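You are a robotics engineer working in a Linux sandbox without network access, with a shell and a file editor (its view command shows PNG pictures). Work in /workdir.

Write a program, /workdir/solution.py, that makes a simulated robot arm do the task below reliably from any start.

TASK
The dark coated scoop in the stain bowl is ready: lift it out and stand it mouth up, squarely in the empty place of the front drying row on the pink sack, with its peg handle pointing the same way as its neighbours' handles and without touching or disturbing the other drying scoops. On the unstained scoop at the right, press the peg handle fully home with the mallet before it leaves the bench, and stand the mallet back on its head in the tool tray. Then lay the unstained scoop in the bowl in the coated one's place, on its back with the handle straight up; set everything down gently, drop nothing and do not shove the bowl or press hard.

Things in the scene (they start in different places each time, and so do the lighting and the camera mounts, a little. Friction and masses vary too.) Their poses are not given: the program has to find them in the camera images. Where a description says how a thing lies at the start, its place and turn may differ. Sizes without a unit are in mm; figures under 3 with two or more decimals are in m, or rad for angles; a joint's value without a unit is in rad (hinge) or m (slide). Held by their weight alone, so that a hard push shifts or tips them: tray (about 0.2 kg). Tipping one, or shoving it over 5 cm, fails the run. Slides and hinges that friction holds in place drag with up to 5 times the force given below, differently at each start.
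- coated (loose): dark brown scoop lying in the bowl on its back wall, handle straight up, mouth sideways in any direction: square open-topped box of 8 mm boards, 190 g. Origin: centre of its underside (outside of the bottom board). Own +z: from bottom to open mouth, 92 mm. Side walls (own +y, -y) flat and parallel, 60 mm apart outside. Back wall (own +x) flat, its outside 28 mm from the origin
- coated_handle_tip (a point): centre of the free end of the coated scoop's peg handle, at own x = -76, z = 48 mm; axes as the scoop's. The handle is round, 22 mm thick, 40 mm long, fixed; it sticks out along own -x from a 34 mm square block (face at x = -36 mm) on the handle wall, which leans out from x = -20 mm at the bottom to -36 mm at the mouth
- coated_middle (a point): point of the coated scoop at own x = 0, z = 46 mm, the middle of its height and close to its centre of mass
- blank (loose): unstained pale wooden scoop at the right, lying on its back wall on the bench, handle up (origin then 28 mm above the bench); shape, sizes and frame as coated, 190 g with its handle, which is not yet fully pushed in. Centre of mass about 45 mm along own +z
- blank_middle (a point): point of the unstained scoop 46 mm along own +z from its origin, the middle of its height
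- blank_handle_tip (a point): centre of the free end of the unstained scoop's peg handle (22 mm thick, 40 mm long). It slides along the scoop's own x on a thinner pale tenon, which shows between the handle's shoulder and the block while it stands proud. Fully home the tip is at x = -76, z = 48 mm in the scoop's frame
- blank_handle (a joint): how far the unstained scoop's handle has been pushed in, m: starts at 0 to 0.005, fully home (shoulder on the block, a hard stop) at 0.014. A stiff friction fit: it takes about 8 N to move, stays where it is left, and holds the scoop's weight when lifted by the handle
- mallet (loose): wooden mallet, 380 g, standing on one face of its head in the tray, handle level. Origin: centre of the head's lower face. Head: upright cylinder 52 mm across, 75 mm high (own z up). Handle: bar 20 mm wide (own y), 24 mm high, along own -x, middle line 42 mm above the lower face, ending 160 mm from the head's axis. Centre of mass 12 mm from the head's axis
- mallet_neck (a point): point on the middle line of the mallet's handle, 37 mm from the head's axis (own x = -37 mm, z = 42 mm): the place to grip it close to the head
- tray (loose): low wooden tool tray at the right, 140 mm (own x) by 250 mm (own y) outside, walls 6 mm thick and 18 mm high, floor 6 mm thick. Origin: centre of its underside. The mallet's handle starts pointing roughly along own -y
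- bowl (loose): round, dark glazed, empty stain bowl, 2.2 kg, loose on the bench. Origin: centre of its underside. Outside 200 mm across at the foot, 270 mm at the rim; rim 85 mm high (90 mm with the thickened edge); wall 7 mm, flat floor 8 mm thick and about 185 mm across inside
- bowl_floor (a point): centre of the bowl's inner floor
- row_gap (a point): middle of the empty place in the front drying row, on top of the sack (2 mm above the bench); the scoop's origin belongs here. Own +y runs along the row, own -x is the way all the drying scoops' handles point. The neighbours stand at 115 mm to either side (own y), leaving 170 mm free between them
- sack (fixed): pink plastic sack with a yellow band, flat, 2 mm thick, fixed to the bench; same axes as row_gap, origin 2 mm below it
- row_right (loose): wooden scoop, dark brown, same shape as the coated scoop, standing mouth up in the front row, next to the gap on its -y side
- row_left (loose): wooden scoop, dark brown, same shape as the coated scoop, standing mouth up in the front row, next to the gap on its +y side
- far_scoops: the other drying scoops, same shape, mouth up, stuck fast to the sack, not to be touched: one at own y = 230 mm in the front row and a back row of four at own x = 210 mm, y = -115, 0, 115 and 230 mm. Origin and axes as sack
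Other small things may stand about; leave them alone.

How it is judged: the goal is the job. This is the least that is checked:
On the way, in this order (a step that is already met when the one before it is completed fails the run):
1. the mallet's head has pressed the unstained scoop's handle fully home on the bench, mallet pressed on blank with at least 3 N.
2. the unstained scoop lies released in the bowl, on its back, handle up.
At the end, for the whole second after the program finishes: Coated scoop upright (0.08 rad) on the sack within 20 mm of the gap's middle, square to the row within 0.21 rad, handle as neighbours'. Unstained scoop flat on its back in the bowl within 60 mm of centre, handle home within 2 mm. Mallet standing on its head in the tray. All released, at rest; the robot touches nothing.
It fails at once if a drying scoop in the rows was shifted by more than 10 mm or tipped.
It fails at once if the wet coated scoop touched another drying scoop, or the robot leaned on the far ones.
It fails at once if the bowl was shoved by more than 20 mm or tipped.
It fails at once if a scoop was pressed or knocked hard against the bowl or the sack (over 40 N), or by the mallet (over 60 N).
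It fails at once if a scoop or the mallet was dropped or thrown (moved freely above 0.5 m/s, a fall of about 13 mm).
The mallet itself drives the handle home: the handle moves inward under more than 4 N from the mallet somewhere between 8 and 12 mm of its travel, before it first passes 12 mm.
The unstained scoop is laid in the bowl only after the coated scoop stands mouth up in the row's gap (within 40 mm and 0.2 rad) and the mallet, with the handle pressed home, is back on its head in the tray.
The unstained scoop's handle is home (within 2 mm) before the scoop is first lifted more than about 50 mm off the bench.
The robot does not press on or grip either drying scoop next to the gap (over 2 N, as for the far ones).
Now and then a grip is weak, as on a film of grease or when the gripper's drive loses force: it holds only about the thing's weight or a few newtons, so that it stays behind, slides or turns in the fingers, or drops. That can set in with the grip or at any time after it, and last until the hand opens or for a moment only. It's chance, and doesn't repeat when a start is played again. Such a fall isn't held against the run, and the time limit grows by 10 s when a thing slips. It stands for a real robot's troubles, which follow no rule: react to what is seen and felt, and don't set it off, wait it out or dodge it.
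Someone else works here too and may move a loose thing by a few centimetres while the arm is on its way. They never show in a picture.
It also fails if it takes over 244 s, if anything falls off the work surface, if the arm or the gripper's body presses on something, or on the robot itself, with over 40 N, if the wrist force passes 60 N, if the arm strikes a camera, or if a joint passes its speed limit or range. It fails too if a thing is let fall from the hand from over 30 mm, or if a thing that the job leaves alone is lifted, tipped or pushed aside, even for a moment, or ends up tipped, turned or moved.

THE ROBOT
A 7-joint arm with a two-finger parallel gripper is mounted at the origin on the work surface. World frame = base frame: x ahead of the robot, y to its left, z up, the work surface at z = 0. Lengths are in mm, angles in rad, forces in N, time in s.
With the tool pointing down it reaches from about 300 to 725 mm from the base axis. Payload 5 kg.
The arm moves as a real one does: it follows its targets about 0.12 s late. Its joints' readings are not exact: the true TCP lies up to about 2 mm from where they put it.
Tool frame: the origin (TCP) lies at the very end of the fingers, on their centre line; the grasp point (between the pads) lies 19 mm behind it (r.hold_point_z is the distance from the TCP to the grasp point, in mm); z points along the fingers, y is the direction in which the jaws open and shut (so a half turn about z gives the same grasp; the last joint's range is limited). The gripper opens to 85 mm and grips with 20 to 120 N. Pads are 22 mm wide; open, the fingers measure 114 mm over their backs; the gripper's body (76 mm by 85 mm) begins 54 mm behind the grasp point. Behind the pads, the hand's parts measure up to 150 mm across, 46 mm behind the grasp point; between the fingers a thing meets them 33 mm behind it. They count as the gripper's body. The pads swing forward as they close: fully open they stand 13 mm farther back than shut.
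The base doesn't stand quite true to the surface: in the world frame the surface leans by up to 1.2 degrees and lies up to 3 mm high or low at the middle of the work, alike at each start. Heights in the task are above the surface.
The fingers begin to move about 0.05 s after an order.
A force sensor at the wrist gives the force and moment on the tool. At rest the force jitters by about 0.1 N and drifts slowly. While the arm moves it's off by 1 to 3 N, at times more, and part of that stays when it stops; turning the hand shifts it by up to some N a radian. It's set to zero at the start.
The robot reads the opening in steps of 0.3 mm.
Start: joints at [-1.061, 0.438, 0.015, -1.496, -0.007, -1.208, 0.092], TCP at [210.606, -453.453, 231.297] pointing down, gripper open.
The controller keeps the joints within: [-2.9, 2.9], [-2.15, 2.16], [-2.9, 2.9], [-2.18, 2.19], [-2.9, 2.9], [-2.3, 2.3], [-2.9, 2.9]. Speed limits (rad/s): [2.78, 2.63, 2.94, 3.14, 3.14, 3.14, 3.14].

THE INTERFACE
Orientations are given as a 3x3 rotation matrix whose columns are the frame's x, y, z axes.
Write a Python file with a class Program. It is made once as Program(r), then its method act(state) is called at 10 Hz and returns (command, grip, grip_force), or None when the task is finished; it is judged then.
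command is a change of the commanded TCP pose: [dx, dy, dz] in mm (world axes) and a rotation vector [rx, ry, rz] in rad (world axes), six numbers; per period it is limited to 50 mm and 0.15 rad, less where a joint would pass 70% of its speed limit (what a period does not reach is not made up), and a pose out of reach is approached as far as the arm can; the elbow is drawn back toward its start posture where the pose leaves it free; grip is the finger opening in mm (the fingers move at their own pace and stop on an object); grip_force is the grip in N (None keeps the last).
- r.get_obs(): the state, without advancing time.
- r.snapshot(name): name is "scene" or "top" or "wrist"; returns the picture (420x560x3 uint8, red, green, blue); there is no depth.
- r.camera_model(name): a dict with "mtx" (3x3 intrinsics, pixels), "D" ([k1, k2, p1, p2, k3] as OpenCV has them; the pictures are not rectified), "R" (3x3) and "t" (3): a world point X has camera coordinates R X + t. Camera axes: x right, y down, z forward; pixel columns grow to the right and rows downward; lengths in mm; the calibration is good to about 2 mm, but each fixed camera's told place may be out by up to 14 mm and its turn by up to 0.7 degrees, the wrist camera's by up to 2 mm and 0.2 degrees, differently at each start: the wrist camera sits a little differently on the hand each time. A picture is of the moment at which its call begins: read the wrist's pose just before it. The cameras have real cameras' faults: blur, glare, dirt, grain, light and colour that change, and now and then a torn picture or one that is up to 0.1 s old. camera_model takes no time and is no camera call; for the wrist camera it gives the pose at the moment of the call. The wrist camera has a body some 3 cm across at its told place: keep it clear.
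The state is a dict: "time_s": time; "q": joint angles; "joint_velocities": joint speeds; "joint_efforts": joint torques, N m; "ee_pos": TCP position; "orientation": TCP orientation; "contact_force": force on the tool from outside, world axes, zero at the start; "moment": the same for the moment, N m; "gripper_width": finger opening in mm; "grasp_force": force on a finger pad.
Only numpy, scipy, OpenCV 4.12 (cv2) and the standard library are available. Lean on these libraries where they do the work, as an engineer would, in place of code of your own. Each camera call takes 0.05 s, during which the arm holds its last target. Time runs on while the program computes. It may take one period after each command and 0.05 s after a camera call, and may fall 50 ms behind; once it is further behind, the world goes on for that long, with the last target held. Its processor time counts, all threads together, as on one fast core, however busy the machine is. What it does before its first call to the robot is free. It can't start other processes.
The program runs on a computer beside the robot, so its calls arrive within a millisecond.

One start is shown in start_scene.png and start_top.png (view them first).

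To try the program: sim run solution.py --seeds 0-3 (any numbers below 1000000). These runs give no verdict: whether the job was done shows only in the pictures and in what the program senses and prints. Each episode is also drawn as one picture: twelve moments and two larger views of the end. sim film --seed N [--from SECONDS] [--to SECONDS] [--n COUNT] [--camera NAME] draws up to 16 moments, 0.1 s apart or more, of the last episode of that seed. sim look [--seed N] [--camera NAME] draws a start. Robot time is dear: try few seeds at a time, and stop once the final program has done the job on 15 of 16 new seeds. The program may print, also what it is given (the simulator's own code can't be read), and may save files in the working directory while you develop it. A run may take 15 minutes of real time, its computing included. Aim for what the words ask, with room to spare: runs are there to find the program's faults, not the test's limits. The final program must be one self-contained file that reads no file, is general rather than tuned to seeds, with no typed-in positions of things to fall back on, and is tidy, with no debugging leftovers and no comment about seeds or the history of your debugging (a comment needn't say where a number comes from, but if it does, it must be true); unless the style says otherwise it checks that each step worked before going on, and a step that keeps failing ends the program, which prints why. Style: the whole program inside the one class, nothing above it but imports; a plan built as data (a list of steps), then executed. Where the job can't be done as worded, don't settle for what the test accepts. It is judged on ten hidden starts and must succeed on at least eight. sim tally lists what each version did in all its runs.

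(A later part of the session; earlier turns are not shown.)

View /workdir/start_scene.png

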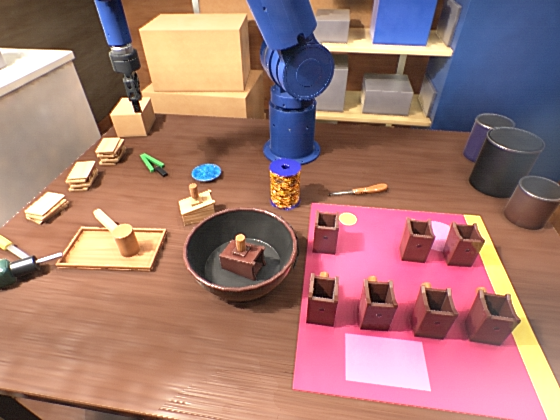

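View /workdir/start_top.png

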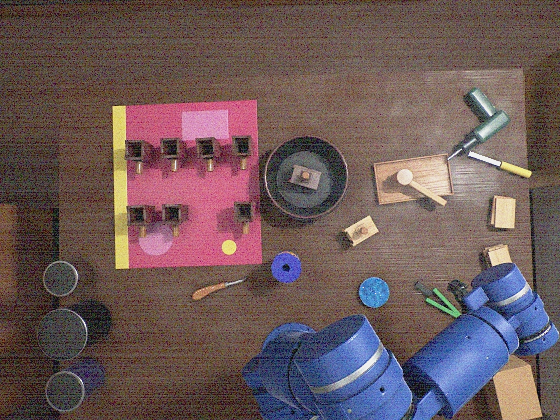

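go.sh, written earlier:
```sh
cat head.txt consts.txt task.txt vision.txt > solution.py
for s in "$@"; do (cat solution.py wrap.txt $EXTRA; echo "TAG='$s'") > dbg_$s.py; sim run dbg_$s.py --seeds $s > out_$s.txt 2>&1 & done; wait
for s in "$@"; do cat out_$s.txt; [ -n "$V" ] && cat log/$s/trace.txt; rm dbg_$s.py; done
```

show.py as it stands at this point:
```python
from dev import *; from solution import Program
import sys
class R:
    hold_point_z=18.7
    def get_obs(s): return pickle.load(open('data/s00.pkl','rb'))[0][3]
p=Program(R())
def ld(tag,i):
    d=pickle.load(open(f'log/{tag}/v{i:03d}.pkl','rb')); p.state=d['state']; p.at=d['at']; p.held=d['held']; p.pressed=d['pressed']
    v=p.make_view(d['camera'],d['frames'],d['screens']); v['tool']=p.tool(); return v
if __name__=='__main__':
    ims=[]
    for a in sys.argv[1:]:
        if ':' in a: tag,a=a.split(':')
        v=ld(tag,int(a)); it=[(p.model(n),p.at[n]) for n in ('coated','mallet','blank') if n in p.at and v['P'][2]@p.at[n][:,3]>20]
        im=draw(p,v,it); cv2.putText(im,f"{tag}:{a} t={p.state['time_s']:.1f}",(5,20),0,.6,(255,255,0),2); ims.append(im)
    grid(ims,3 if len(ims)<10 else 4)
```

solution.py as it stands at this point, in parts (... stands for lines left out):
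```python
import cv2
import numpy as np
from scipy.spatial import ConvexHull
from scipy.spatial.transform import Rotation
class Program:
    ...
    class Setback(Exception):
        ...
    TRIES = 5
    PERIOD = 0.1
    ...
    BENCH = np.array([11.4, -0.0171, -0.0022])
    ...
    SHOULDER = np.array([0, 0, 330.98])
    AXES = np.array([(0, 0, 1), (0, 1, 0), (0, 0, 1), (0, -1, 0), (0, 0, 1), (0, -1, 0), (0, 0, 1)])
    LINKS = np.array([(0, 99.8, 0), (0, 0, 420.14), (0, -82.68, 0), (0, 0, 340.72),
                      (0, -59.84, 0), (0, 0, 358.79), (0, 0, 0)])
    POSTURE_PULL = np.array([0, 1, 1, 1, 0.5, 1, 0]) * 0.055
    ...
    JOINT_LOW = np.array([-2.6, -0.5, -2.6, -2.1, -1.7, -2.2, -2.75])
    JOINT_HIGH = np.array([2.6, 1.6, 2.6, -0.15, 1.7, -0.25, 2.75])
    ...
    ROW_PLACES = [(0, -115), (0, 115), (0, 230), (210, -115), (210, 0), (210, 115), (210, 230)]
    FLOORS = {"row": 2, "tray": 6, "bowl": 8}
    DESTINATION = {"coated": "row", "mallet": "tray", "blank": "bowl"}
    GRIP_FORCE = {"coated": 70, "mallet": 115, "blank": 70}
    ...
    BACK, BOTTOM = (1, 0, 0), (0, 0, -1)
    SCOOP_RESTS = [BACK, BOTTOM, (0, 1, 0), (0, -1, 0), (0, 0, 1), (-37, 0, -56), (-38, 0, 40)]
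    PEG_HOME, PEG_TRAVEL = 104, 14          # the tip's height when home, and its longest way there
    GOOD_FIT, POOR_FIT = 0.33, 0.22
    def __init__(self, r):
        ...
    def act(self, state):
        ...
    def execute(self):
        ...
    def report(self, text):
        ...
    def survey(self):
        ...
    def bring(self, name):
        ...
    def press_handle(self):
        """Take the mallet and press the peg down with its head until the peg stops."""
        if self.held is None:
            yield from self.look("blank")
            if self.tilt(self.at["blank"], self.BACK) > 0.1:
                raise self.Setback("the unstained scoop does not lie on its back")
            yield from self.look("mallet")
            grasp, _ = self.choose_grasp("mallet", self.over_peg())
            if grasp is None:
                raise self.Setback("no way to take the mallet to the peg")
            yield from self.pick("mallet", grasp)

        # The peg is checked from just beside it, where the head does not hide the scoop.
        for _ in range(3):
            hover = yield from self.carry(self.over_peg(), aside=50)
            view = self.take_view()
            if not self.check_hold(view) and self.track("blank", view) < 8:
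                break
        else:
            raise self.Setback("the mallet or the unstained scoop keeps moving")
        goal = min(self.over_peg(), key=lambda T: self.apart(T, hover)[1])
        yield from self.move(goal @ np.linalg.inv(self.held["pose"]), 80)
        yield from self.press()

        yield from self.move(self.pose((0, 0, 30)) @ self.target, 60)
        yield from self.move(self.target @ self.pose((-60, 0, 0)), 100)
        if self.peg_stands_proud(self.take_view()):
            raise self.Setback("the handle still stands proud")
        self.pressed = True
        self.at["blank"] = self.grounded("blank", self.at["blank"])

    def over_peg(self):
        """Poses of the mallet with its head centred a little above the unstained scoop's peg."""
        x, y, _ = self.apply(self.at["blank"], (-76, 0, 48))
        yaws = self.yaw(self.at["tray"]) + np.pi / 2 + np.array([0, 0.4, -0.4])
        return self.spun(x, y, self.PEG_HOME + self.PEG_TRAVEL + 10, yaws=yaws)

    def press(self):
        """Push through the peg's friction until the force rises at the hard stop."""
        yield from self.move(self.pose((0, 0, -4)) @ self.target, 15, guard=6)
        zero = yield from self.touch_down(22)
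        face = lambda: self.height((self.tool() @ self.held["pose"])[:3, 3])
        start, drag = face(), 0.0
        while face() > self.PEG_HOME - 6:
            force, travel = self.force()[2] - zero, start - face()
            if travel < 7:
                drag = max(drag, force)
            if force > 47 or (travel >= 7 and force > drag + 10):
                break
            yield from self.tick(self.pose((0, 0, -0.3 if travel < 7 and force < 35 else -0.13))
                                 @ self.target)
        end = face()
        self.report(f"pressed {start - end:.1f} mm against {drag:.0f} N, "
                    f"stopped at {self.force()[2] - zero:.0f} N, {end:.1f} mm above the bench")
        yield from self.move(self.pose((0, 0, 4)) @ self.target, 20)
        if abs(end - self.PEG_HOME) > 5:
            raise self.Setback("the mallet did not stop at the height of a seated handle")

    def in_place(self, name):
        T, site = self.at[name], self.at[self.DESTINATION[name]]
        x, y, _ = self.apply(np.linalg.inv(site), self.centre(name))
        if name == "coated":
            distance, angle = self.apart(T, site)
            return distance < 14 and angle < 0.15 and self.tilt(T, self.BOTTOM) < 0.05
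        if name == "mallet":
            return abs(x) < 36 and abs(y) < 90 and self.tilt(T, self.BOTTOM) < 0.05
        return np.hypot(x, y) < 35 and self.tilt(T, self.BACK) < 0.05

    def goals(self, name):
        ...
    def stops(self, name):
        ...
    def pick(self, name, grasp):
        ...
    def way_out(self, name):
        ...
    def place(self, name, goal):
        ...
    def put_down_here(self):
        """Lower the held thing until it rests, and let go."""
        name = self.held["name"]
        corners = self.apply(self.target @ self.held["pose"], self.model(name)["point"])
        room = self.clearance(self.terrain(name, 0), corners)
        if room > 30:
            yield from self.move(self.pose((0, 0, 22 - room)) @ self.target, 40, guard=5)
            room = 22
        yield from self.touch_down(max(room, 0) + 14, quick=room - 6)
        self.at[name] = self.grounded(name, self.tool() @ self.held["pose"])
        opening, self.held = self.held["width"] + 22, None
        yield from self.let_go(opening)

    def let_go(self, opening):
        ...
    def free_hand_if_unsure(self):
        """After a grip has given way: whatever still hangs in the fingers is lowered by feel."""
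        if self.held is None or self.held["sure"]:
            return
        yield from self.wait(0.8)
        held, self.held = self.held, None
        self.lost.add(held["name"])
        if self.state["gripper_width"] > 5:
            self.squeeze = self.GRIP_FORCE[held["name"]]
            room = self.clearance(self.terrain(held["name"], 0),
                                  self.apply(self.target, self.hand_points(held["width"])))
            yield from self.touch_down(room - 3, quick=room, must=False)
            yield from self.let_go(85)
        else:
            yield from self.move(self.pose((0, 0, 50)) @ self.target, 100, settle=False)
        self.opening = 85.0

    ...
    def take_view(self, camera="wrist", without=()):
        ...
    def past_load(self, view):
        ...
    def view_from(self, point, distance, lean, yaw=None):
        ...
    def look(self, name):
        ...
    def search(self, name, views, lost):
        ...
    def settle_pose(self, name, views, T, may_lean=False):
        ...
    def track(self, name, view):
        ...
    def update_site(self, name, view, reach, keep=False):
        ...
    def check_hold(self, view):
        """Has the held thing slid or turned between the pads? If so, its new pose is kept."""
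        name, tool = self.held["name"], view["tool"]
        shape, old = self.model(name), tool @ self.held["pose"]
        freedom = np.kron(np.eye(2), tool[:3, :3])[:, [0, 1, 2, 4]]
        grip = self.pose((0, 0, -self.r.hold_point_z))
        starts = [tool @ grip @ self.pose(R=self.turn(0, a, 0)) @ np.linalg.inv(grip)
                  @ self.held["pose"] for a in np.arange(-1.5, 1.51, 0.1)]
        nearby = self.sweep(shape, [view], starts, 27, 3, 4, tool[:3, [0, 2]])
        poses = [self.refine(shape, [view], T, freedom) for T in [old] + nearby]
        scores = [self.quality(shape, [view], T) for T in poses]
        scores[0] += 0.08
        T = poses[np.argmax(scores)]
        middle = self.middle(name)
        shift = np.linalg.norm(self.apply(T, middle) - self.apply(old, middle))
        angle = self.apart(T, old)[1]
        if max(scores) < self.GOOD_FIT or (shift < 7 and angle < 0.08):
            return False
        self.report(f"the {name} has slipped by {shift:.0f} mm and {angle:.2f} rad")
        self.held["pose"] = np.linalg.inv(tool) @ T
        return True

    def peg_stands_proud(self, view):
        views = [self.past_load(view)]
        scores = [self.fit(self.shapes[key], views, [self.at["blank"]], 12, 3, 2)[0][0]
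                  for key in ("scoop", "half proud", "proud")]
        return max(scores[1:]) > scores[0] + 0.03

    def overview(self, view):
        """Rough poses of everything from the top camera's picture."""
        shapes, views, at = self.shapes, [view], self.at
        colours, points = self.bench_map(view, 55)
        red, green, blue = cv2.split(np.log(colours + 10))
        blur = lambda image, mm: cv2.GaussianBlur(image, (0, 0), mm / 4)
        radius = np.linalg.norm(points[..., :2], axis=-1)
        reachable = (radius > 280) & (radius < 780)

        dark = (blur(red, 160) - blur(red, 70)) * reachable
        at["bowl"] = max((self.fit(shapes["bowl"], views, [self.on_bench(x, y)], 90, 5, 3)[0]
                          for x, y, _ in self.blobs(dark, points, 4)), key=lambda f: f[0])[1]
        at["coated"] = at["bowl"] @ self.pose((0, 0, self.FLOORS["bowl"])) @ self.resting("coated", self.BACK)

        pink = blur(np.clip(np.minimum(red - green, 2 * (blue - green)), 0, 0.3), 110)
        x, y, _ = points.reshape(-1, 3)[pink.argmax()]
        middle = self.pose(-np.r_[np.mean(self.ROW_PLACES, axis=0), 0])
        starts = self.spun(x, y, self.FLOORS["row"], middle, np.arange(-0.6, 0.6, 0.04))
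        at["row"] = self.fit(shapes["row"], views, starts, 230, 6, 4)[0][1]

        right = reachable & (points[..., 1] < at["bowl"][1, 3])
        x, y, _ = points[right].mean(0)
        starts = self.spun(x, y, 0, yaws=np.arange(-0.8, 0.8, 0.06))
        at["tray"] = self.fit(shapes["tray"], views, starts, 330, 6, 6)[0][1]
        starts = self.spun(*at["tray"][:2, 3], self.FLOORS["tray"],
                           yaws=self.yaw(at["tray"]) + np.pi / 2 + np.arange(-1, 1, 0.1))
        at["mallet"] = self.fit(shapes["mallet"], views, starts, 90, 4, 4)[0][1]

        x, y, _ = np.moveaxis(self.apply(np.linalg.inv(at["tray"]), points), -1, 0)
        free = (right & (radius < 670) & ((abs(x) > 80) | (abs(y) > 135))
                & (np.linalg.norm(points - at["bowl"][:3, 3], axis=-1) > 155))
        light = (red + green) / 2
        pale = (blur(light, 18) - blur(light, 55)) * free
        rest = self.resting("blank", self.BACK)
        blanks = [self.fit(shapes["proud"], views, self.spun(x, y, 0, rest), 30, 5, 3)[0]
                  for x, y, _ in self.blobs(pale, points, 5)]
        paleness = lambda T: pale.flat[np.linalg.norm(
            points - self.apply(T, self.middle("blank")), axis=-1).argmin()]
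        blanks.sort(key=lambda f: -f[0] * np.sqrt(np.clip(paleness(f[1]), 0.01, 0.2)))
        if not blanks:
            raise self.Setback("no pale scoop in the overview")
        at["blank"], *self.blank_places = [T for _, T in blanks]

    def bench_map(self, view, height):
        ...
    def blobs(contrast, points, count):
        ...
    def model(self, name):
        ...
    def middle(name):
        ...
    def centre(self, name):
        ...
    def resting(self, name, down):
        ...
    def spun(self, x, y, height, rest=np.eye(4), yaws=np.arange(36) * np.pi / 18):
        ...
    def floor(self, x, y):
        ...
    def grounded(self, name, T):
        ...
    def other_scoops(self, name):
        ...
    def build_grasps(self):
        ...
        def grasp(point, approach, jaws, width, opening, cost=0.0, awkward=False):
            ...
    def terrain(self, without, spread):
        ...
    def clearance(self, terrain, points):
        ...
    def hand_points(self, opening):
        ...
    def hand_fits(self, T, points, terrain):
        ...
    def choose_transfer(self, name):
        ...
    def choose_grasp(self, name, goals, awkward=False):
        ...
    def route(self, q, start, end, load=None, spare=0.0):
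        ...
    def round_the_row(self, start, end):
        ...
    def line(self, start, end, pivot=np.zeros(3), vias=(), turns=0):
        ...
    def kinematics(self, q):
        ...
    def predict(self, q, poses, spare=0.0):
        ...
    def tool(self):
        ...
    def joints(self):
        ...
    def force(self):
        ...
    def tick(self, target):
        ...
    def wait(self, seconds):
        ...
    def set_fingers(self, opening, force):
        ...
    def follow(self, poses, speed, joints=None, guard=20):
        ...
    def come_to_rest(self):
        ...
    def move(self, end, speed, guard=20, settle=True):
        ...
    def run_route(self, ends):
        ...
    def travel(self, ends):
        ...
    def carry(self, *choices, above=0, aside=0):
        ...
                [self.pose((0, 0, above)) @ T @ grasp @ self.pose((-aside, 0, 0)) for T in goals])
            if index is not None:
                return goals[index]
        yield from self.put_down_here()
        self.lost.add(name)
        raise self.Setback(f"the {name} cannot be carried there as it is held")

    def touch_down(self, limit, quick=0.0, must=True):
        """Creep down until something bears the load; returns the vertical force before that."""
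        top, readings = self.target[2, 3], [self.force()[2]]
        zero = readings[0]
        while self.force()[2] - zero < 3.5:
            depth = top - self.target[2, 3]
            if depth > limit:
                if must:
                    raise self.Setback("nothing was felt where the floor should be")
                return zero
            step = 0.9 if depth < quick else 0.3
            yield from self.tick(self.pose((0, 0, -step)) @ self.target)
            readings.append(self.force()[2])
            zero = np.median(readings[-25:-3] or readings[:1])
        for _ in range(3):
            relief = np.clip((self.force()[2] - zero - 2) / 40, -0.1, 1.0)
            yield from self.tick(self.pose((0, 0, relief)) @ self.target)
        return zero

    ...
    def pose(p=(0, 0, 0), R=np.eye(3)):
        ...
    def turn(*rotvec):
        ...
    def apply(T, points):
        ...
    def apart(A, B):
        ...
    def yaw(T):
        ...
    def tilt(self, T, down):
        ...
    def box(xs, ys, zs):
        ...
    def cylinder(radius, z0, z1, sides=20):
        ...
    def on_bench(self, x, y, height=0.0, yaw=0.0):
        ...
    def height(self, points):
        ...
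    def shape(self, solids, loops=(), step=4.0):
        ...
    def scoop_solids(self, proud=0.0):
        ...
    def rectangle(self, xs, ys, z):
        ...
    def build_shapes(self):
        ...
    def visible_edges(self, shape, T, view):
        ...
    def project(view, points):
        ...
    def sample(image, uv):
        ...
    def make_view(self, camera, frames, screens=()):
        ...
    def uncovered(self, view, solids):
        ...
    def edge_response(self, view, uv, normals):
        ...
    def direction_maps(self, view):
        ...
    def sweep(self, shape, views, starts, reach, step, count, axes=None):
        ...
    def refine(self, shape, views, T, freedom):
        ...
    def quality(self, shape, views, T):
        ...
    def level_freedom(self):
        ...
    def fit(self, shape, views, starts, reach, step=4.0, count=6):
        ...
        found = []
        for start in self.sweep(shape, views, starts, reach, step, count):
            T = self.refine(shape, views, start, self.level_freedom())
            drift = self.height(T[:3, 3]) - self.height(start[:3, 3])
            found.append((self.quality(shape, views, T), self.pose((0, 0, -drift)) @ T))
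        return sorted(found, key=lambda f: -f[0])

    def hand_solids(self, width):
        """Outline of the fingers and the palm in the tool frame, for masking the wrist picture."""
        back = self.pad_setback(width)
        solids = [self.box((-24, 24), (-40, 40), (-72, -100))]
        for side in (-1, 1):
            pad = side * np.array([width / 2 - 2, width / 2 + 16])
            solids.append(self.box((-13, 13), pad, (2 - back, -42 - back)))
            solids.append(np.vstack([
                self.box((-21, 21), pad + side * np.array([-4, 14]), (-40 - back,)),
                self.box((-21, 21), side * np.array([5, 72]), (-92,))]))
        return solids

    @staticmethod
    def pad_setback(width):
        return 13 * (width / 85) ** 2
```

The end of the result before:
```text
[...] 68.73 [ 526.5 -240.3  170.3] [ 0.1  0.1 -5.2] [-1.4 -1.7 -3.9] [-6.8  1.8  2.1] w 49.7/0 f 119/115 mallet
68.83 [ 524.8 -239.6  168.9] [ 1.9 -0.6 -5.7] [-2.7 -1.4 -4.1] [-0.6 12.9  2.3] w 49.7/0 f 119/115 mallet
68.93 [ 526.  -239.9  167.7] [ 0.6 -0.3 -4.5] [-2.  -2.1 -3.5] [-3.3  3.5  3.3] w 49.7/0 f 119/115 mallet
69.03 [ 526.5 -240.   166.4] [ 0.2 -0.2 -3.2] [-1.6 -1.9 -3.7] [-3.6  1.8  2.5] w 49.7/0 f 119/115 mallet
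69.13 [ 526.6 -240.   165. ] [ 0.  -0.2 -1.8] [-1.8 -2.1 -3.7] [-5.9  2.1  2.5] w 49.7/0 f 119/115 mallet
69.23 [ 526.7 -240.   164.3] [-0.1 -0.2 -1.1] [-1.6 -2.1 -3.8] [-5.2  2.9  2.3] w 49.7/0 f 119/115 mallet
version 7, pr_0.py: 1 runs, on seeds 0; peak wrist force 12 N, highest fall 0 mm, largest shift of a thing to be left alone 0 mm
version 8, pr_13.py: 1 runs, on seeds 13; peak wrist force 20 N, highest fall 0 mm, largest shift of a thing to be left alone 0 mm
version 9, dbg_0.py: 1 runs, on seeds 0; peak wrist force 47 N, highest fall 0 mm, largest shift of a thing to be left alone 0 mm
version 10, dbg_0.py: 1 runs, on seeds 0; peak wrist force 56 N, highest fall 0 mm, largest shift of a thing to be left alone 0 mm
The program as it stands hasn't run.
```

```bash
cd /workdir; python3 - <<'E'
s=open('vision.txt').read()
a=s.index("    def hand_solids("); 
s=s[:a]+'''    def hand_solids(self, width):
        """Outline of the palm and the fingers in the tool frame, for masking the wrist picture."""
        half, tip = width / 2, -13 * (width / 85) ** 2
        solids = [self.box((-22, 22), (-36, 36), (-83, -110))]
        for side in (-1, 1):
            part = lambda x, ys, zs: self.box((-x, x), side * np.array(ys), zs)
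            solids += [
                part(13, (half - 1, half + 10), (tip + 2, tip - 38)),
                np.vstack([part(9, (half, half + 13), (tip - 8,)),
                           part(15, (half + 4, half + 24), (tip - 42,))]),
                np.vstack([part(21, (half + 3, half + 20), (tip - 42, tip - 52)),
                           part(21, (4, 24), (-92,))]),
                np.vstack([part(15, (half + 5, half + 36), (tip - 48,)),
                           part(15, (20, half + 42), (-95,))])]
        return solids
'''
open('vision.txt','w').write(s)
s=open('task.txt').read()
a=s.index("        goal = min(self.over_peg()"); b=s.index("    def over_peg(")
s=s[:a]+'''        goal = min(self.over_peg(), key=lambda T: self.apart(T, hover)[1])
        yield from self.move(goal @ np.linalg.inv(self.held["pose"]), 80)
        stop_force = yield from self.press()

        yield from self.move(self.pose((0, 0, 35)) @ self.target, 60, settle=False)
        yield from self.move(self.target @ self.pose((-70, 0, 0)), 100)
        view = self.take_view()
        self.check_hold(view)
        proud = self.peg_height_seen(view)
        # A press beyond the greatest friction outweighs a slight doubt in the picture.
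        if not stop_force or proud > (6 if stop_force > self.PRESS_LIMIT else 0):
            yield from self.place("mallet", None)
            raise self.Setback("the handle is not home yet")
        self.pressed = True

'''+s[b:]
s=s.replace("self.PEG_TRAVEL + 10, yaws","self.PEG_TRAVEL + 14, yaws")
a=s.index("    def press(self"); b=s.index("    def in_place(")
s=s[:a]+'''    def press(self):
        """Push through the peg's friction; returns the force at the hard stop, if one is felt."""
        zero = yield from self.feel_down(36, quick=8)
        if zero is None:
            return None
        face = lambda: self.height((self.tool() @ self.held["pose"])[:3, 3])
        start, drag, last, stop_force = face(), 0.0, 0.0, None
        while not stop_force and start - face() < self.PEG_TRAVEL + 3:
            force, travel = self.force()[2] - zero, start - face()
            if travel < 7:
                drag = max(drag, force)
            if force > min(drag + 10, self.PRESS_LIMIT):
                stop_force = force
            sliding = travel < 7 and force - last < 1.5 and force < 30
            last = force
            step = 1.5 if stop_force else -0.3 if sliding else -0.12
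            yield from self.tick(self.pose((0, 0, step)) @ self.target)
        self.report(f"pressed {start - face():.1f} mm against {drag:.0f} N, at the end {last:.0f} N")
        return stop_force

'''+s[b:]
a=s.index("    def touch_down(")
s=s[:a]+'''    def feel_down(self, limit, quick):
        """Creep down until something resists; returns the vertical force before that, or None."""
        top, readings = self.target[2, 3], [self.force()[2]]
        zero = readings[0]
        while readings[-1] - zero < 3.5:
            depth = top - self.target[2, 3]
            if depth > limit:
                return None
            yield from self.tick(self.pose((0, 0, -0.6 if depth < quick else -0.3)) @ self.target)
            readings.append(self.force()[2])
            zero = np.median(readings[-25:-3] or readings[:1])
        return zero

    def touch_down(self, limit, quick):
        """Lower by feel and take back the arm's lag; returns whether anything was felt."""
        zero = yield from self.feel_down(limit, quick)
        if zero is not None:
            yield from self.tick(self.pose((0, 0, 0.7)) @ self.target)
            for _ in range(2):
                relief = np.clip((self.force()[2] - zero - 4) / 30, 0, 0.6)
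                yield from self.tick(self.pose((0, 0, relief)) @ self.target)
        return zero is not None

'''
s=s.replace('''        yield from self.touch_down(max(room, 0) + 14, quick=room - 6)
''','''        if not (yield from self.touch_down(max(room, 0) + 20, quick=room - 6)):
            raise self.Setback(f"nothing was felt under the {name}")
''').replace("quick=room, must=False)","quick=room)")
a=s.index("    def peg_stands_proud("); b=s.index("    def overview(")
s=s[:a]+'''    def peg_height_seen(self, view):
        """How far the unstained scoop's peg seems to stand proud, to the nearest model."""
        views = [self.past_load(view)]
        score = lambda key: self.fit(self.shapes[key], views, [self.at["blank"]], 12, 3, 2)[0][0]
        return max((score("scoop") + 0.02, 0), (score("half proud"), 5.5), (score("proud"), 11.5))[1]

'''+s[b:]
s=s.replace("scores[0] += 0.08","scores[0] += 0.04")
s=s.replace('''        shift = np.linalg.norm(self.apply(T, middle) - self.apply(old, middle))
''','''        shift = np.linalg.norm((self.apply(T, middle) - self.apply(old, middle)) @ tool[:3, [0, 2]])
''').replace("(shift < 7 and angle < 0.08)","(shift < 5 and angle < 0.08)")
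open('task.txt','w').write(s)
c=open('consts.txt').read()
c=c.replace("    GOOD_FIT,","    PRESS_LIMIT = 45                        # N, just above the peg's greatest friction\n    GOOD_FIT,")
open('consts.txt','w').write(c)
w=open('wrap.txt').read()
w=w.replace("peg_stands_proud","peg_height_seen").replace("def touch_down","def feel_down").replace("super().touch_down","super().feel_down").replace("s.force()[2]-r:","s.force()[2]-(r or 0):")
open('wrap.txt','w').write(w)
E
cat head.txt consts.txt task.txt vision.txt > solution.py
sed -i "s/v=p.make_view(d\['camera'\],d\['frames'\],d\['screens'\])/v=p.make_view(d['camera'],d['frames'],[p.apply(p.tool(),s) for s in p.hand_solids(p.state['gripper_width'])] if i else [])/" show.py; python3 show.py 0:5 11 15 18 2 10
```

View /workdir/m.png

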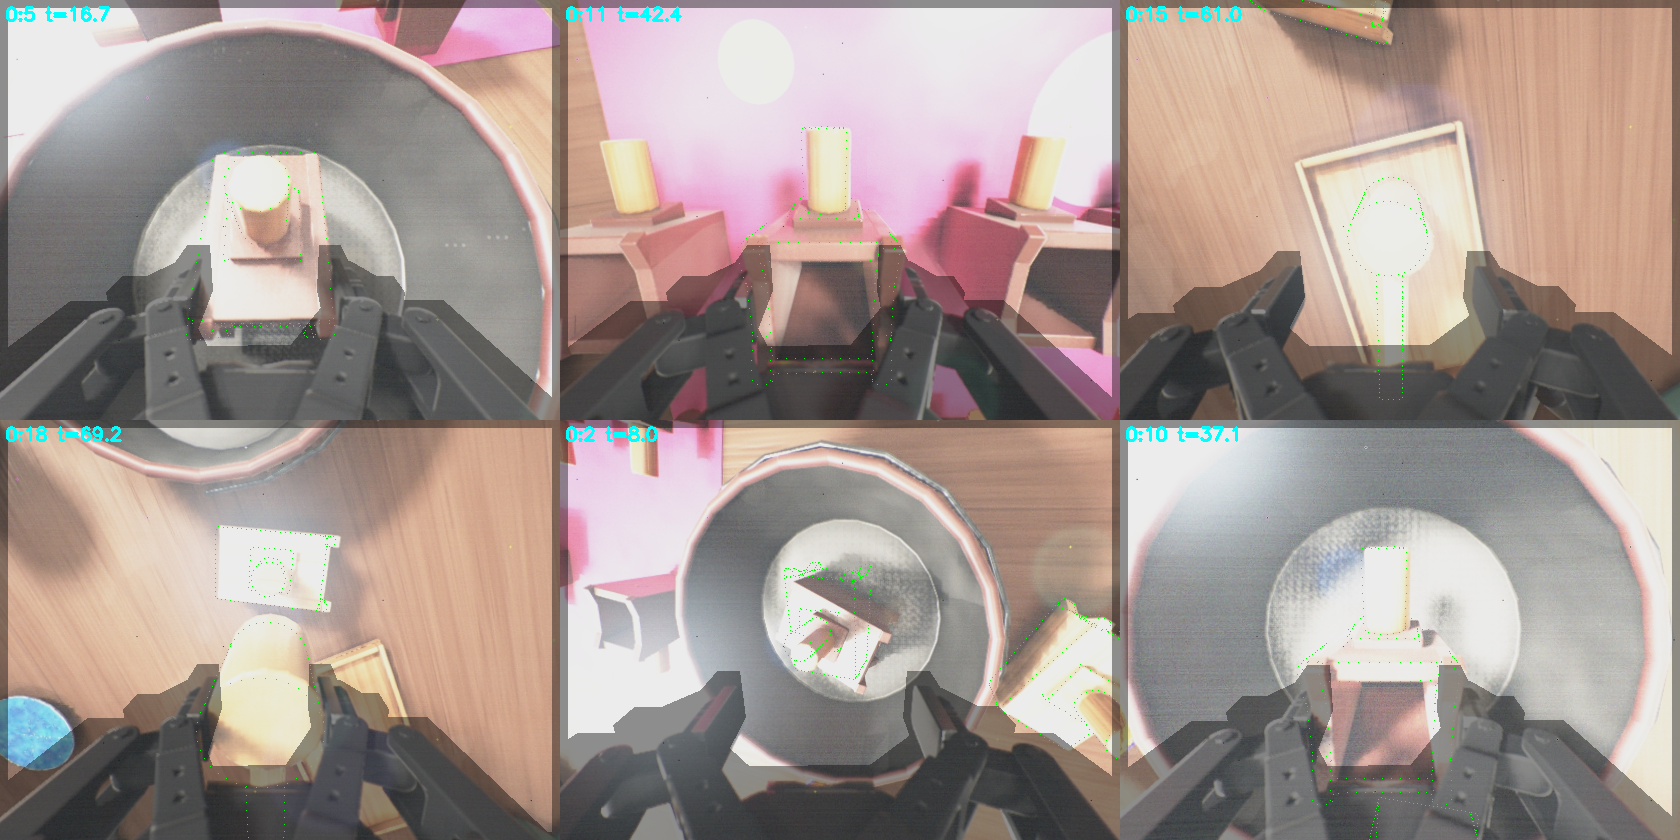

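```bash
cd /workdir; sed -i 's/part(15, (half + 4/part(11, (half + 4/; s/part(15, (half + 5/part(10, (half + 5/; s/part(15, (20, half/part(12, (20, half/' vision.txt; V=1 bash go.sh 2 3 11
```

```text
seed 2: ran (187.08 s, 4.83 s of it while the program computed)
  peaks (forces smoothed over 0.04 s; joint_speed as a share of its limit): {'wrist_N': 43.0, 'joint_speed': 0.44}; upsets: ['blank was moved 19 mm at 76.1 s']
  printed:
       5.6 s  done: survey the bench
      39.9 s  the coated has slipped by 10 mm and 0.13 rad
      74.3 s  done: stand the coated scoop in the gap
     107.0 s  pressed 17.1 mm against 12 N, at the end 12 N
     120.6 s  setback (press the handle home): the handle is not home yet
     150.9 s  pressed 6.3 mm against 45 N, at the end 45 N
     152.9 s  done: press the handle home
     164.2 s  done: stand the mallet in the tray
     185.4 s  done: lay the unstained scoop in the bowl
seed 2 drawn, picture: /workdir/pics/film_31_2.png
1 run
   5.6 [1] site row [0.45, 0.44, 0.37, 0.33] moved [1.268e+01 1.000e-02]
   5.6 [1] done: survey the bench
   8.4 [2] site bowl [0.38, 0.11, 0.1, 0.21] moved [12.7  0. ]
   8.4 [2] look coated views 1 q 0.48 rival 0.34 at [645.2   3.9  36.4] down [ 1.   -0.01 -0.02] err [362.11   3.09]
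   8.4 [2] pick coated w22 -0
  10.1 [3] track coated 1.6 [0.56, 0.56, 0.28, 0.23]
  11.9 [4] track coated 0.9 [0.54, 0.54, 0.27, 0.22]
  14.9 [5] hold False [0.46, 0.46, 0.42, 0.41, 0.33] w 20.5 f 68
  18.1 [6] hold False [0.48, 0.32, 0.42, 0.47, 0.42] w 20.2 f 68
  22.8 [6] touch after 20.7 low 8.5 F 5.5
  27.4 [7] site bowl [0.41, 0.09, 0.11, 0.42] moved [2.42 0.  ]
  27.4 [7] look coated views 1 q 0.60 rival 0.38 at [644.8  -3.2  36.4] down [ 1.   -0.02  0.  ] err [390.47   2.19]
  27.4 [7] pick coated w60 40
  31.7 [8] track coated 4.9 [0.51, 0.5, 0.19, 0.11]
  34.0 [9] track coated 0.2 [0.55, 0.55, 0.21, 0.19]
  36.8 [10] hold False [0.53, 0.53, 0.45, 0.25, 0.53] w 59.1 f 75
  39.9 [11] the coated has slipped by 10 mm and 0.13 rad
  39.9 [11] hold True [0.24, 0.34, 0.23, 0.32, 0.34] w 59.1 f 80
  41.5 [12] hold False [0.37, 0.37, 0.28, 0.28, 0.23] w 59.1 f 80
  46.3 [12] touch after 21.0 low 7.7 F 4.8
  51.2 [13] site bowl [0.4, 0.1, 0.08, 0.4] moved [0.97 0.  ]
  51.2 [13] look coated views 1 q 0.58 rival 0.49 at [644.   -2.9  54.4] down [ 0.01 -0.02 -1.  ] err [343.66   1.45]
  51.2 [13] pick coated w60 90
  54.7 [14] track coated 3.6 [0.63, 0.63, 0.25, 0.3]
  57.0 [15] track coated 0.1 [0.55, 0.55, 0.23, 0.25]
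  60.4 [16] hold False [0.48, 0.39, 0.38, 0.35, 0.34] w 59.1 f 79
  66.2 [17] hold False [0.36, 0.4, 0.35, 0.33, 0.35] w 59.1 f 79
  70.4 [17] touch after 20.1 low 2.5 F 7.2
  74.3 [18] site bowl [0.19, 0.18, 0.17, 0.17] moved [0. 0.]
  74.3 [18] look coated views 1 q 0.56 rival 0.41 at [556.9 324.8  49.2] down [ 0.02  0.   -1.  ] err [4.55 0.  ]
  74.3 [18] done: stand the coated scoop in the gap
  77.9 [19] look blank views 1 q 0.54 rival 0.35 at [ 498.5 -190.8   31.3] down [ 1.   -0.    0.02]
  79.7 [20] site tray [0.59, 0.36, 0.34, 0.31] moved [1.132e+01 1.000e-02]
  79.7 [20] look mallet views 1 q 0.51 rival 0.28 at [ 659.  -252.    44.7] down [ 0.01 -0.01 -1.  ]
  79.7 [20] pick mallet w52 90
  82.3 [21] track mallet 4.0 [0.5, 0.5, 0.38, 0.3]
  84.5 [22] track mallet 0.4 [0.42, 0.42, 0.35, 0.33]
  87.4 [23] hold False [0.33, 0.3, 0.25, 0.27, 0.26] w 50.2 f 119
  90.8 [24] hold False [0.47, 0.44, 0.39, 0.31, 0.4] w 50.5 f 90
  90.8 [24] track blank 4.0 [0.64, 0.64, 0.64, 0.2]
  96.0 [24] touch after 15.6 low 117.3 F 6.2
 107.0 [24] pressed 17.1 mm against 12 N, at the end 12 N
 109.0 [25] hold False [0.46, 0.46, 0.41, 0.36, 0.32] w 50.5 f 89
 109.0 [25] proud 0 [0.66, 0.24, 0.65, 0.25, 0.64, 0.25]
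 111.2 [26] hold False [0.28, 0.17, 0.2, 0.3, 0.23] w 50.5 f 90
 111.2 [26] site tray [0.52, 0.54, 0.41, 0.42] moved [8.1 0. ]
 119.0 [26] touch after 30.0 low -3.0 F 6.1
 120.6 [26] setback (press the handle home): the handle is not home yet
 124.0 [27] look blank views 1 q 0.50 rival 0.31 at [ 498.4 -190.6   31.3] down [ 1.   -0.    0.02]
 125.8 [28] site tray [0.59, 0.45, 0.36, 0.43] moved [7.9 0. ]
 128.2 [29] look mallet views 2 q 0.59 rival 0.28 at [ 633.  -260.1   45.2] down [ 0.01 -0.01 -1.  ]
 128.2 [29] pick mallet w52 90
 131.9 [30] track mallet 3.8 [0.53, 0.53, 0.31, 0.38]
 134.1 [31] track mallet 0.7 [0.46, 0.46, 0.33, 0.3]
 137.0 [32] hold False [0.32, 0.3, 0.26, 0.24, 0.22] w 50.2 f 119
 139.8 [33] hold False [0.45, 0.39, 0.27, 0.33, 0.32] w 50.2 f 119
 139.8 [33] track blank 5.5 [0.62, 0.62, 0.62, 0.27]
 147.2 [33] touch after 22.2 low 110.7 F 5.6
 150.9 [33] pressed 6.3 mm against 45 N, at the end 45 N
 152.9 [34] hold False [0.47, 0.43, 0.35, 0.28, 0.43] w 50.2 f 119
 152.9 [34] proud 0 [0.66, 0.27, 0.66, 0.27, 0.65, 0.28]
 152.9 [34] done: press the handle home
 155.1 [35] hold False [0.33, 0.29, 0.24, 0.24, 0.22] w 50.2 f 119
 155.1 [35] site tray [0.52, 0.4, 0.59, 0.54] moved [0. 0.]
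 159.7 [35] touch after 20.4 low 6.8 F 7.4
 164.2 [36] site tray [0.6, 0.43, 0.35, 0.6] moved [0.22 0.  ]
 164.2 [36] look mallet views 1 q 0.65 rival 0.00 at [ 633.3 -260.    45.1] down [ 0.01 -0.01 -1.  ]
 164.2 [36] done: stand the mallet in the tray
 166.1 [37] look blank views 1 q 0.54 rival 0.34 at [ 498.8 -190.    31.3] down [ 1.   -0.    0.02]
 166.1 [37] pick blank w22 -0
 168.0 [38] track blank 0.3 [0.58, 0.58, 0.27, 0.22]
 169.6 [39] track blank 0.8 [0.56, 0.56, 0.19, 0.23]
 172.7 [40] hold False [0.46, 0.46, 0.22, 0.32, 0.34] w 20.5 f 68
 176.8 [41] hold False [0.46, 0.46, 0.2, 0.33, 0.46] w 20.5 f 68
 176.8 [41] site bowl [0.26, 0.08, 0.09, 0.26] moved [0. 0.]
 181.6 [41] touch after 20.7 low 8.2 F 6.1
 185.4 [42] look blank views 1 q 0.60 rival 0.43 at [646.2  -0.9  36.4] down [ 1.   -0.    0.02]
 185.4 [42] done: lay the unstained scoop in the bowl
seed 3: ran (146.25 s, 4.25 s of it while the program computed)
  peaks (forces smoothed over 0.04 s; joint_speed as a share of its limit): {'wrist_N': 37.19, 'joint_speed': 0.46}; upsets: ['blank was moved 25 mm at 2.4 s']
  printed:
       6.0 s  done: survey the bench
      50.5 s  done: stand the coated scoop in the gap
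      65.7 s  the mallet has slipped by 43 mm and 1.41 rad
      72.2 s  setback (press the handle home): the mallet slipped as it was lifted
     103.1 s  pressed 9.7 mm against 12 N, at the end 24 N
     105.1 s  done: press the handle home
     107.7 s  the mallet has slipped by 34 mm and 1.54 rad
     116.1 s  setback (stand the mallet in the tray): the mallet cannot be carried there as it is held
     122.6 s  done: stand the mallet in the tray
     144.7 s  done: lay the unstained scoop in the bowl
seed 3 drawn, picture: /workdir/pics/film_32_3.png
1 run
   6.0 [1] site row [0.44, 0.39, 0.27, 0.29] moved [10.51  0.  ]
   6.0 [1] done: survey the bench
   9.1 [2] site bowl [0.37, 0.11, 0.09, 0.36] moved [12.03  0.  ]
   9.1 [2] look coated views 1 q 0.45 rival 0.37 at [455.8 -69.8  39.8] down [1.   0.02 0.  ] err [274.53   1.91]
   9.1 [2] pick coated w60 35
  11.9 [3] track coated 0.6 [0.5, 0.5, 0.36, 0.3]
  14.2 [4] track coated 0.7 [0.45, 0.45, 0.24, 0.46]
  17.0 [5] hold False [0.44, 0.38, 0.35, 0.35, 0.34] w 59.1 f 75
  20.4 [6] hold False [0.52, 0.52, 0.5, 0.42, 0.47] w 59.1 f 76
  25.0 [6] touch after 20.4 low 8.6 F 3.9
  30.2 [7] site bowl [0.37, 0.12, 0.11, 0.37] moved [0.26 0.  ]
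  30.2 [7] look coated views 1 q 0.56 rival 0.37 at [457.4 -73.8  57.7] down [ 0.    0.02 -1.  ] err [316.34   1.23]
  30.2 [7] pick coated w60 90
  32.7 [8] track coated 1.9 [0.59, 0.59, 0.26, 0.34]
  35.0 [9] track coated 0.3 [0.59, 0.59, 0.27, 0.23]
  37.8 [10] hold False [0.46, 0.46, 0.33, 0.31, 0.32] w 59.1 f 75
  42.8 [11] hold False [0.48, 0.48, 0.34, 0.47, 0.35] w 59.1 f 75
  47.2 [11] touch after 20.7 low 2.3 F 8.2
  50.5 [12] site bowl [0.22, 0.21, 0.18, 0.18] moved [17.61  0.  ]
  50.5 [12] look coated views 1 q 0.61 rival 0.45 at [493.8 238.1  50.4] down [ 0.02  0.   -1.  ] err [3.02 0.02]
  50.5 [12] done: stand the coated scoop in the gap
  54.3 [13] look blank views 1 q 0.54 rival 0.32 at [ 370.6 -308.6   33.7] down [ 1.    0.01 -0.02]
  56.4 [14] site tray [0.56, 0.43, 0.36, 0.42] moved [1.085e+01 1.000e-02]
  56.4 [14] look mallet views 1 q 0.66 rival 0.42 at [ 619.4 -298.1   45.5] down [ 0.   -0.02 -1.  ]
  56.4 [14] pick mallet w52 90
  60.1 [15] track mallet 4.2 [0.58, 0.58, 0.34, 0.35]
  62.3 [16] track mallet 0.3 [0.53, 0.53, 0.39, 0.35]
  65.7 [17] the mallet has slipped by 43 mm and 1.41 rad
  65.7 [17] hold True [0.35, 0.32, 0.34, 0.4, 0.31] w 50.2 f 119
  70.6 [17] touch after 14.4 low -83.9 F 6.3
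  72.2 [17] setback (press the handle home): the mallet slipped as it was lifted
  76.7 [18] look blank views 1 q 0.55 rival 0.32 at [ 370.7 -308.9   33.7] down [ 1.    0.01 -0.02]
  79.4 [19] site tray [0.59, 0.34, 0.32, 0.59] moved [1.02 0.  ]
  79.4 [19] look mallet views 1 q 0.69 rival 0.36 at [ 621.3 -298.1   45.4] down [ 0.   -0.02 -1.  ]
  79.4 [19] pick mallet w52 90
  83.1 [20] track mallet 4.2 [0.61, 0.61, 0.34, 0.39]
  85.3 [21] track mallet 0.1 [0.54, 0.54, 0.42, 0.39]
  88.3 [22] hold False [0.41, 0.41, 0.31, 0.33, 0.42] w 50.2 f 119
  91.6 [23] hold False [0.41, 0.46, 0.31, 0.34, 0.33] w 50.2 f 119
  91.6 [23] track blank 4.0 [0.61, 0.61, 0.34, 0.58]
  98.0 [23] touch after 18.9 low 114.1 F 10.1
 103.1 [23] pressed 9.7 mm against 12 N, at the end 24 N
 105.1 [24] hold False [0.43, 0.33, 0.28, 0.31, 0.41] w 50.2 f 119
 105.1 [24] proud 0 [0.64, 0.25, 0.64, 0.26, 0.63, 0.26]
 105.1 [24] done: press the handle home
 107.7 [25] the mallet has slipped by 34 mm and 1.54 rad
 107.7 [25] hold True [0.34, 0.54, 0.51, 0.55, 0.31] w 50.2 f 119
 107.7 [25] site tray [0.57, 0.38, 0.43, 0.57] moved [0. 0.]
 114.5 [25] touch after 20.1 low -116.3 F 3.7
 116.1 [25] setback (stand the mallet in the tray): the mallet cannot be carried there as it is held
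 120.3 [26] site tray [0.57, 0.52, 0.35, 0.57] moved [0. 0.]
 122.6 [27] look mallet views 2 q 0.66 rival 0.30 at [ 593.5 -315.5   46. ] down [ 0.   -0.02 -1.  ]
 122.6 [27] done: stand the mallet in the tray
 124.9 [28] look blank views 1 q 0.55 rival 0.31 at [ 371.  -308.8   33.7] down [ 1.    0.01 -0.02]
 124.9 [28] pick blank w22 -0
 126.9 [29] track blank 1.2 [0.6, 0.6, 0.28, 0.2]
 129.1 [30] track blank 0.7 [0.6, 0.6, 0.6, 0.21]
 131.9 [31] hold False [0.6, 0.6, 0.51, 0.49, 0.42] w 20.2 f 68
 136.8 [32] hold False [0.61, 0.61, 0.44, 0.46, 0.51] w 20.2 f 68
 136.8 [32] site bowl [0.26, 0.1, 0.11, 0.15] moved [0. 0.]
 141.6 [32] touch after 20.4 low 8.5 F 13.8
 144.7 [33] look blank views 1 q 0.58 rival 0.31 at [442.9 -78.9  40. ] down [ 1.    0.01 -0.02]
 144.7 [33] done: lay the unstained scoop in the bowl
seed 11: ran (123.76 s, 4.56 s of it while the program computed)
  peaks (forces smoothed over 0.04 s; joint_speed as a share of its limit): {'wrist_N': 43.32, 'joint_speed': 0.47}
  printed:
       6.2 s  done: survey the bench
      51.9 s  done: stand the coated scoop in the gap
      86.5 s  pressed 12.4 mm against 12 N, at the end 24 N
      88.5 s  done: press the handle home
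     100.4 s  done: stand the mallet in the tray
     122.2 s  done: lay the unstained scoop in the bowl
seed 11 drawn, picture: /workdir/pics/film_30_11.png
1 run
   6.2 [1] site row [0.36, 0.31, 0.22, 0.2] moved [1.307e+01 1.000e-02]
   6.2 [1] done: survey the bench
   8.7 [2] site bowl [0.42, 0.12, 0.09, 0.22] moved [16.8  0. ]
   8.7 [2] look coated views 1 q 0.46 rival 0.36 at [517.3  15.8  38.5] down [1.   0.02 0.01] err [293.61   1.74]
   8.7 [2] pick coated w60 35
  11.9 [3] track coated 2.8 [0.54, 0.53, 0.32, 0.53]
  14.1 [4] track coated 0.6 [0.46, 0.46, 0.36, 0.45]
  17.2 [5] hold False [0.43, 0.37, 0.34, 0.42, 0.32] w 59.1 f 75
  20.7 [6] hold False [0.52, 0.38, 0.46, 0.4, 0.45] w 59.1 f 75
  25.4 [6] touch after 20.7 low 8.1 F 5.0
  30.9 [7] site bowl [0.39, 0.1, 0.1, 0.39] moved [1.15 0.  ]
  30.9 [7] look coated views 1 q 0.62 rival 0.44 at [517.5   7.3  56.5] down [ 0.01  0.02 -1.  ] err [335.07   0.87]
  30.9 [7] pick coated w60 90
  33.5 [8] track coated 2.9 [0.55, 0.55, 0.27, 0.29]
  35.6 [9] track coated 0.4 [0.58, 0.58, 0.25, 0.24]
  38.5 [10] hold False [0.42, 0.41, 0.32, 0.41, 0.43] w 59.1 f 75
  43.5 [11] hold False [0.43, 0.35, 0.35, 0.31, 0.42] w 59.1 f 75
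  48.0 [11] touch after 21.0 low 2.0 F 5.3
  51.9 [12] site bowl [0.24, 0.22, 0.19, 0.19] moved [14.24  0.  ]
  51.9 [12] look coated views 1 q 0.56 rival 0.47 at [548.4 337.5  49.3] down [ 0.02  0.   -1.  ] err [3.86 0.01]
  51.9 [12] done: stand the coated scoop in the gap
  55.6 [13] look blank views 1 q 0.51 rival 0.34 at [ 422.4 -206.5   32.6] down [1.   0.   0.02]
  57.4 [14] site tray [0.6, 0.39, 0.41, 0.27] moved [14.18  0.  ]
  60.7 [16] look mallet views 3 q 0.37 rival 0.35 at [ 536.3 -202.1   46.7] down [ 0.   -0.02 -1.  ]
  60.7 [16] pick mallet w52 90
  64.6 [17] track mallet 8.4 [0.41, 0.45, 0.44, 0.41]
  66.8 [18] track mallet 4.5 [0.41, 0.55, 0.44, 0.39]
  70.6 [19] hold False [0.43, 0.39, 0.23, 0.29, 0.25] w 50.2 f 119
  73.7 [20] hold False [0.32, 0.31, 0.19, 0.29, 0.24] w 50.2 f 119
  73.7 [20] track blank 7.2 [0.39, 0.61, 0.36, 0.24]
  79.3 [20] touch after 15.9 low 117.2 F 10.8
  86.5 [20] pressed 12.4 mm against 12 N, at the end 24 N
  88.5 [21] hold False [0.37, 0.2, 0.37, 0.24, 0.21] w 50.2 f 119
  88.5 [21] proud 0 [0.58, 0.28, 0.58, 0.28, 0.56, 0.27]
  88.5 [21] done: press the handle home
  90.5 [22] hold False [0.36, 0.27, 0.33, 0.29, 0.25] w 50.2 f 119
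  90.5 [22] site tray [0.46, 0.4, 0.35, 0.4] moved [0. 0.]
  95.0 [22] touch after 19.8 low 7.1 F 8.0
 100.4 [23] site tray [0.63, 0.39, 0.37, 0.63] moved [0.48 0.  ]
 100.4 [23] look mallet views 1 q 0.56 rival 0.00 at [ 533.6 -225.5   46.8] down [ 0.   -0.02 -1.  ]
 100.4 [23] done: stand the mallet in the tray
 102.8 [24] look blank views 1 q 0.51 rival 0.33 at [ 421.9 -206.1   32.6] down [1.   0.   0.02]
 102.8 [24] pick blank w22 -0
 104.8 [25] track blank 1.0 [0.53, 0.53, 0.25, 0.26]
 106.5 [26] track blank 0.8 [0.51, 0.51, 0.21, 0.18]
 109.3 [27] hold False [0.43, 0.43, 0.23, 0.33, 0.32] w 20.5 f 68
 113.4 [28] hold False [0.49, 0.49, 0.39, 0.26, 0.5] w 20.5 f 68
 113.4 [28] site bowl [0.27, 0.09, 0.1, 0.16] moved [0. 0.]
 118.2 [28] touch after 20.7 low 8.3 F 8.1
 122.2 [29] look blank views 1 q 0.54 rival 0.40 at [527.5  20.   38.3] down [1.   0.   0.02]
 122.2 [29] done: lay the unstained scoop in the bowl
```

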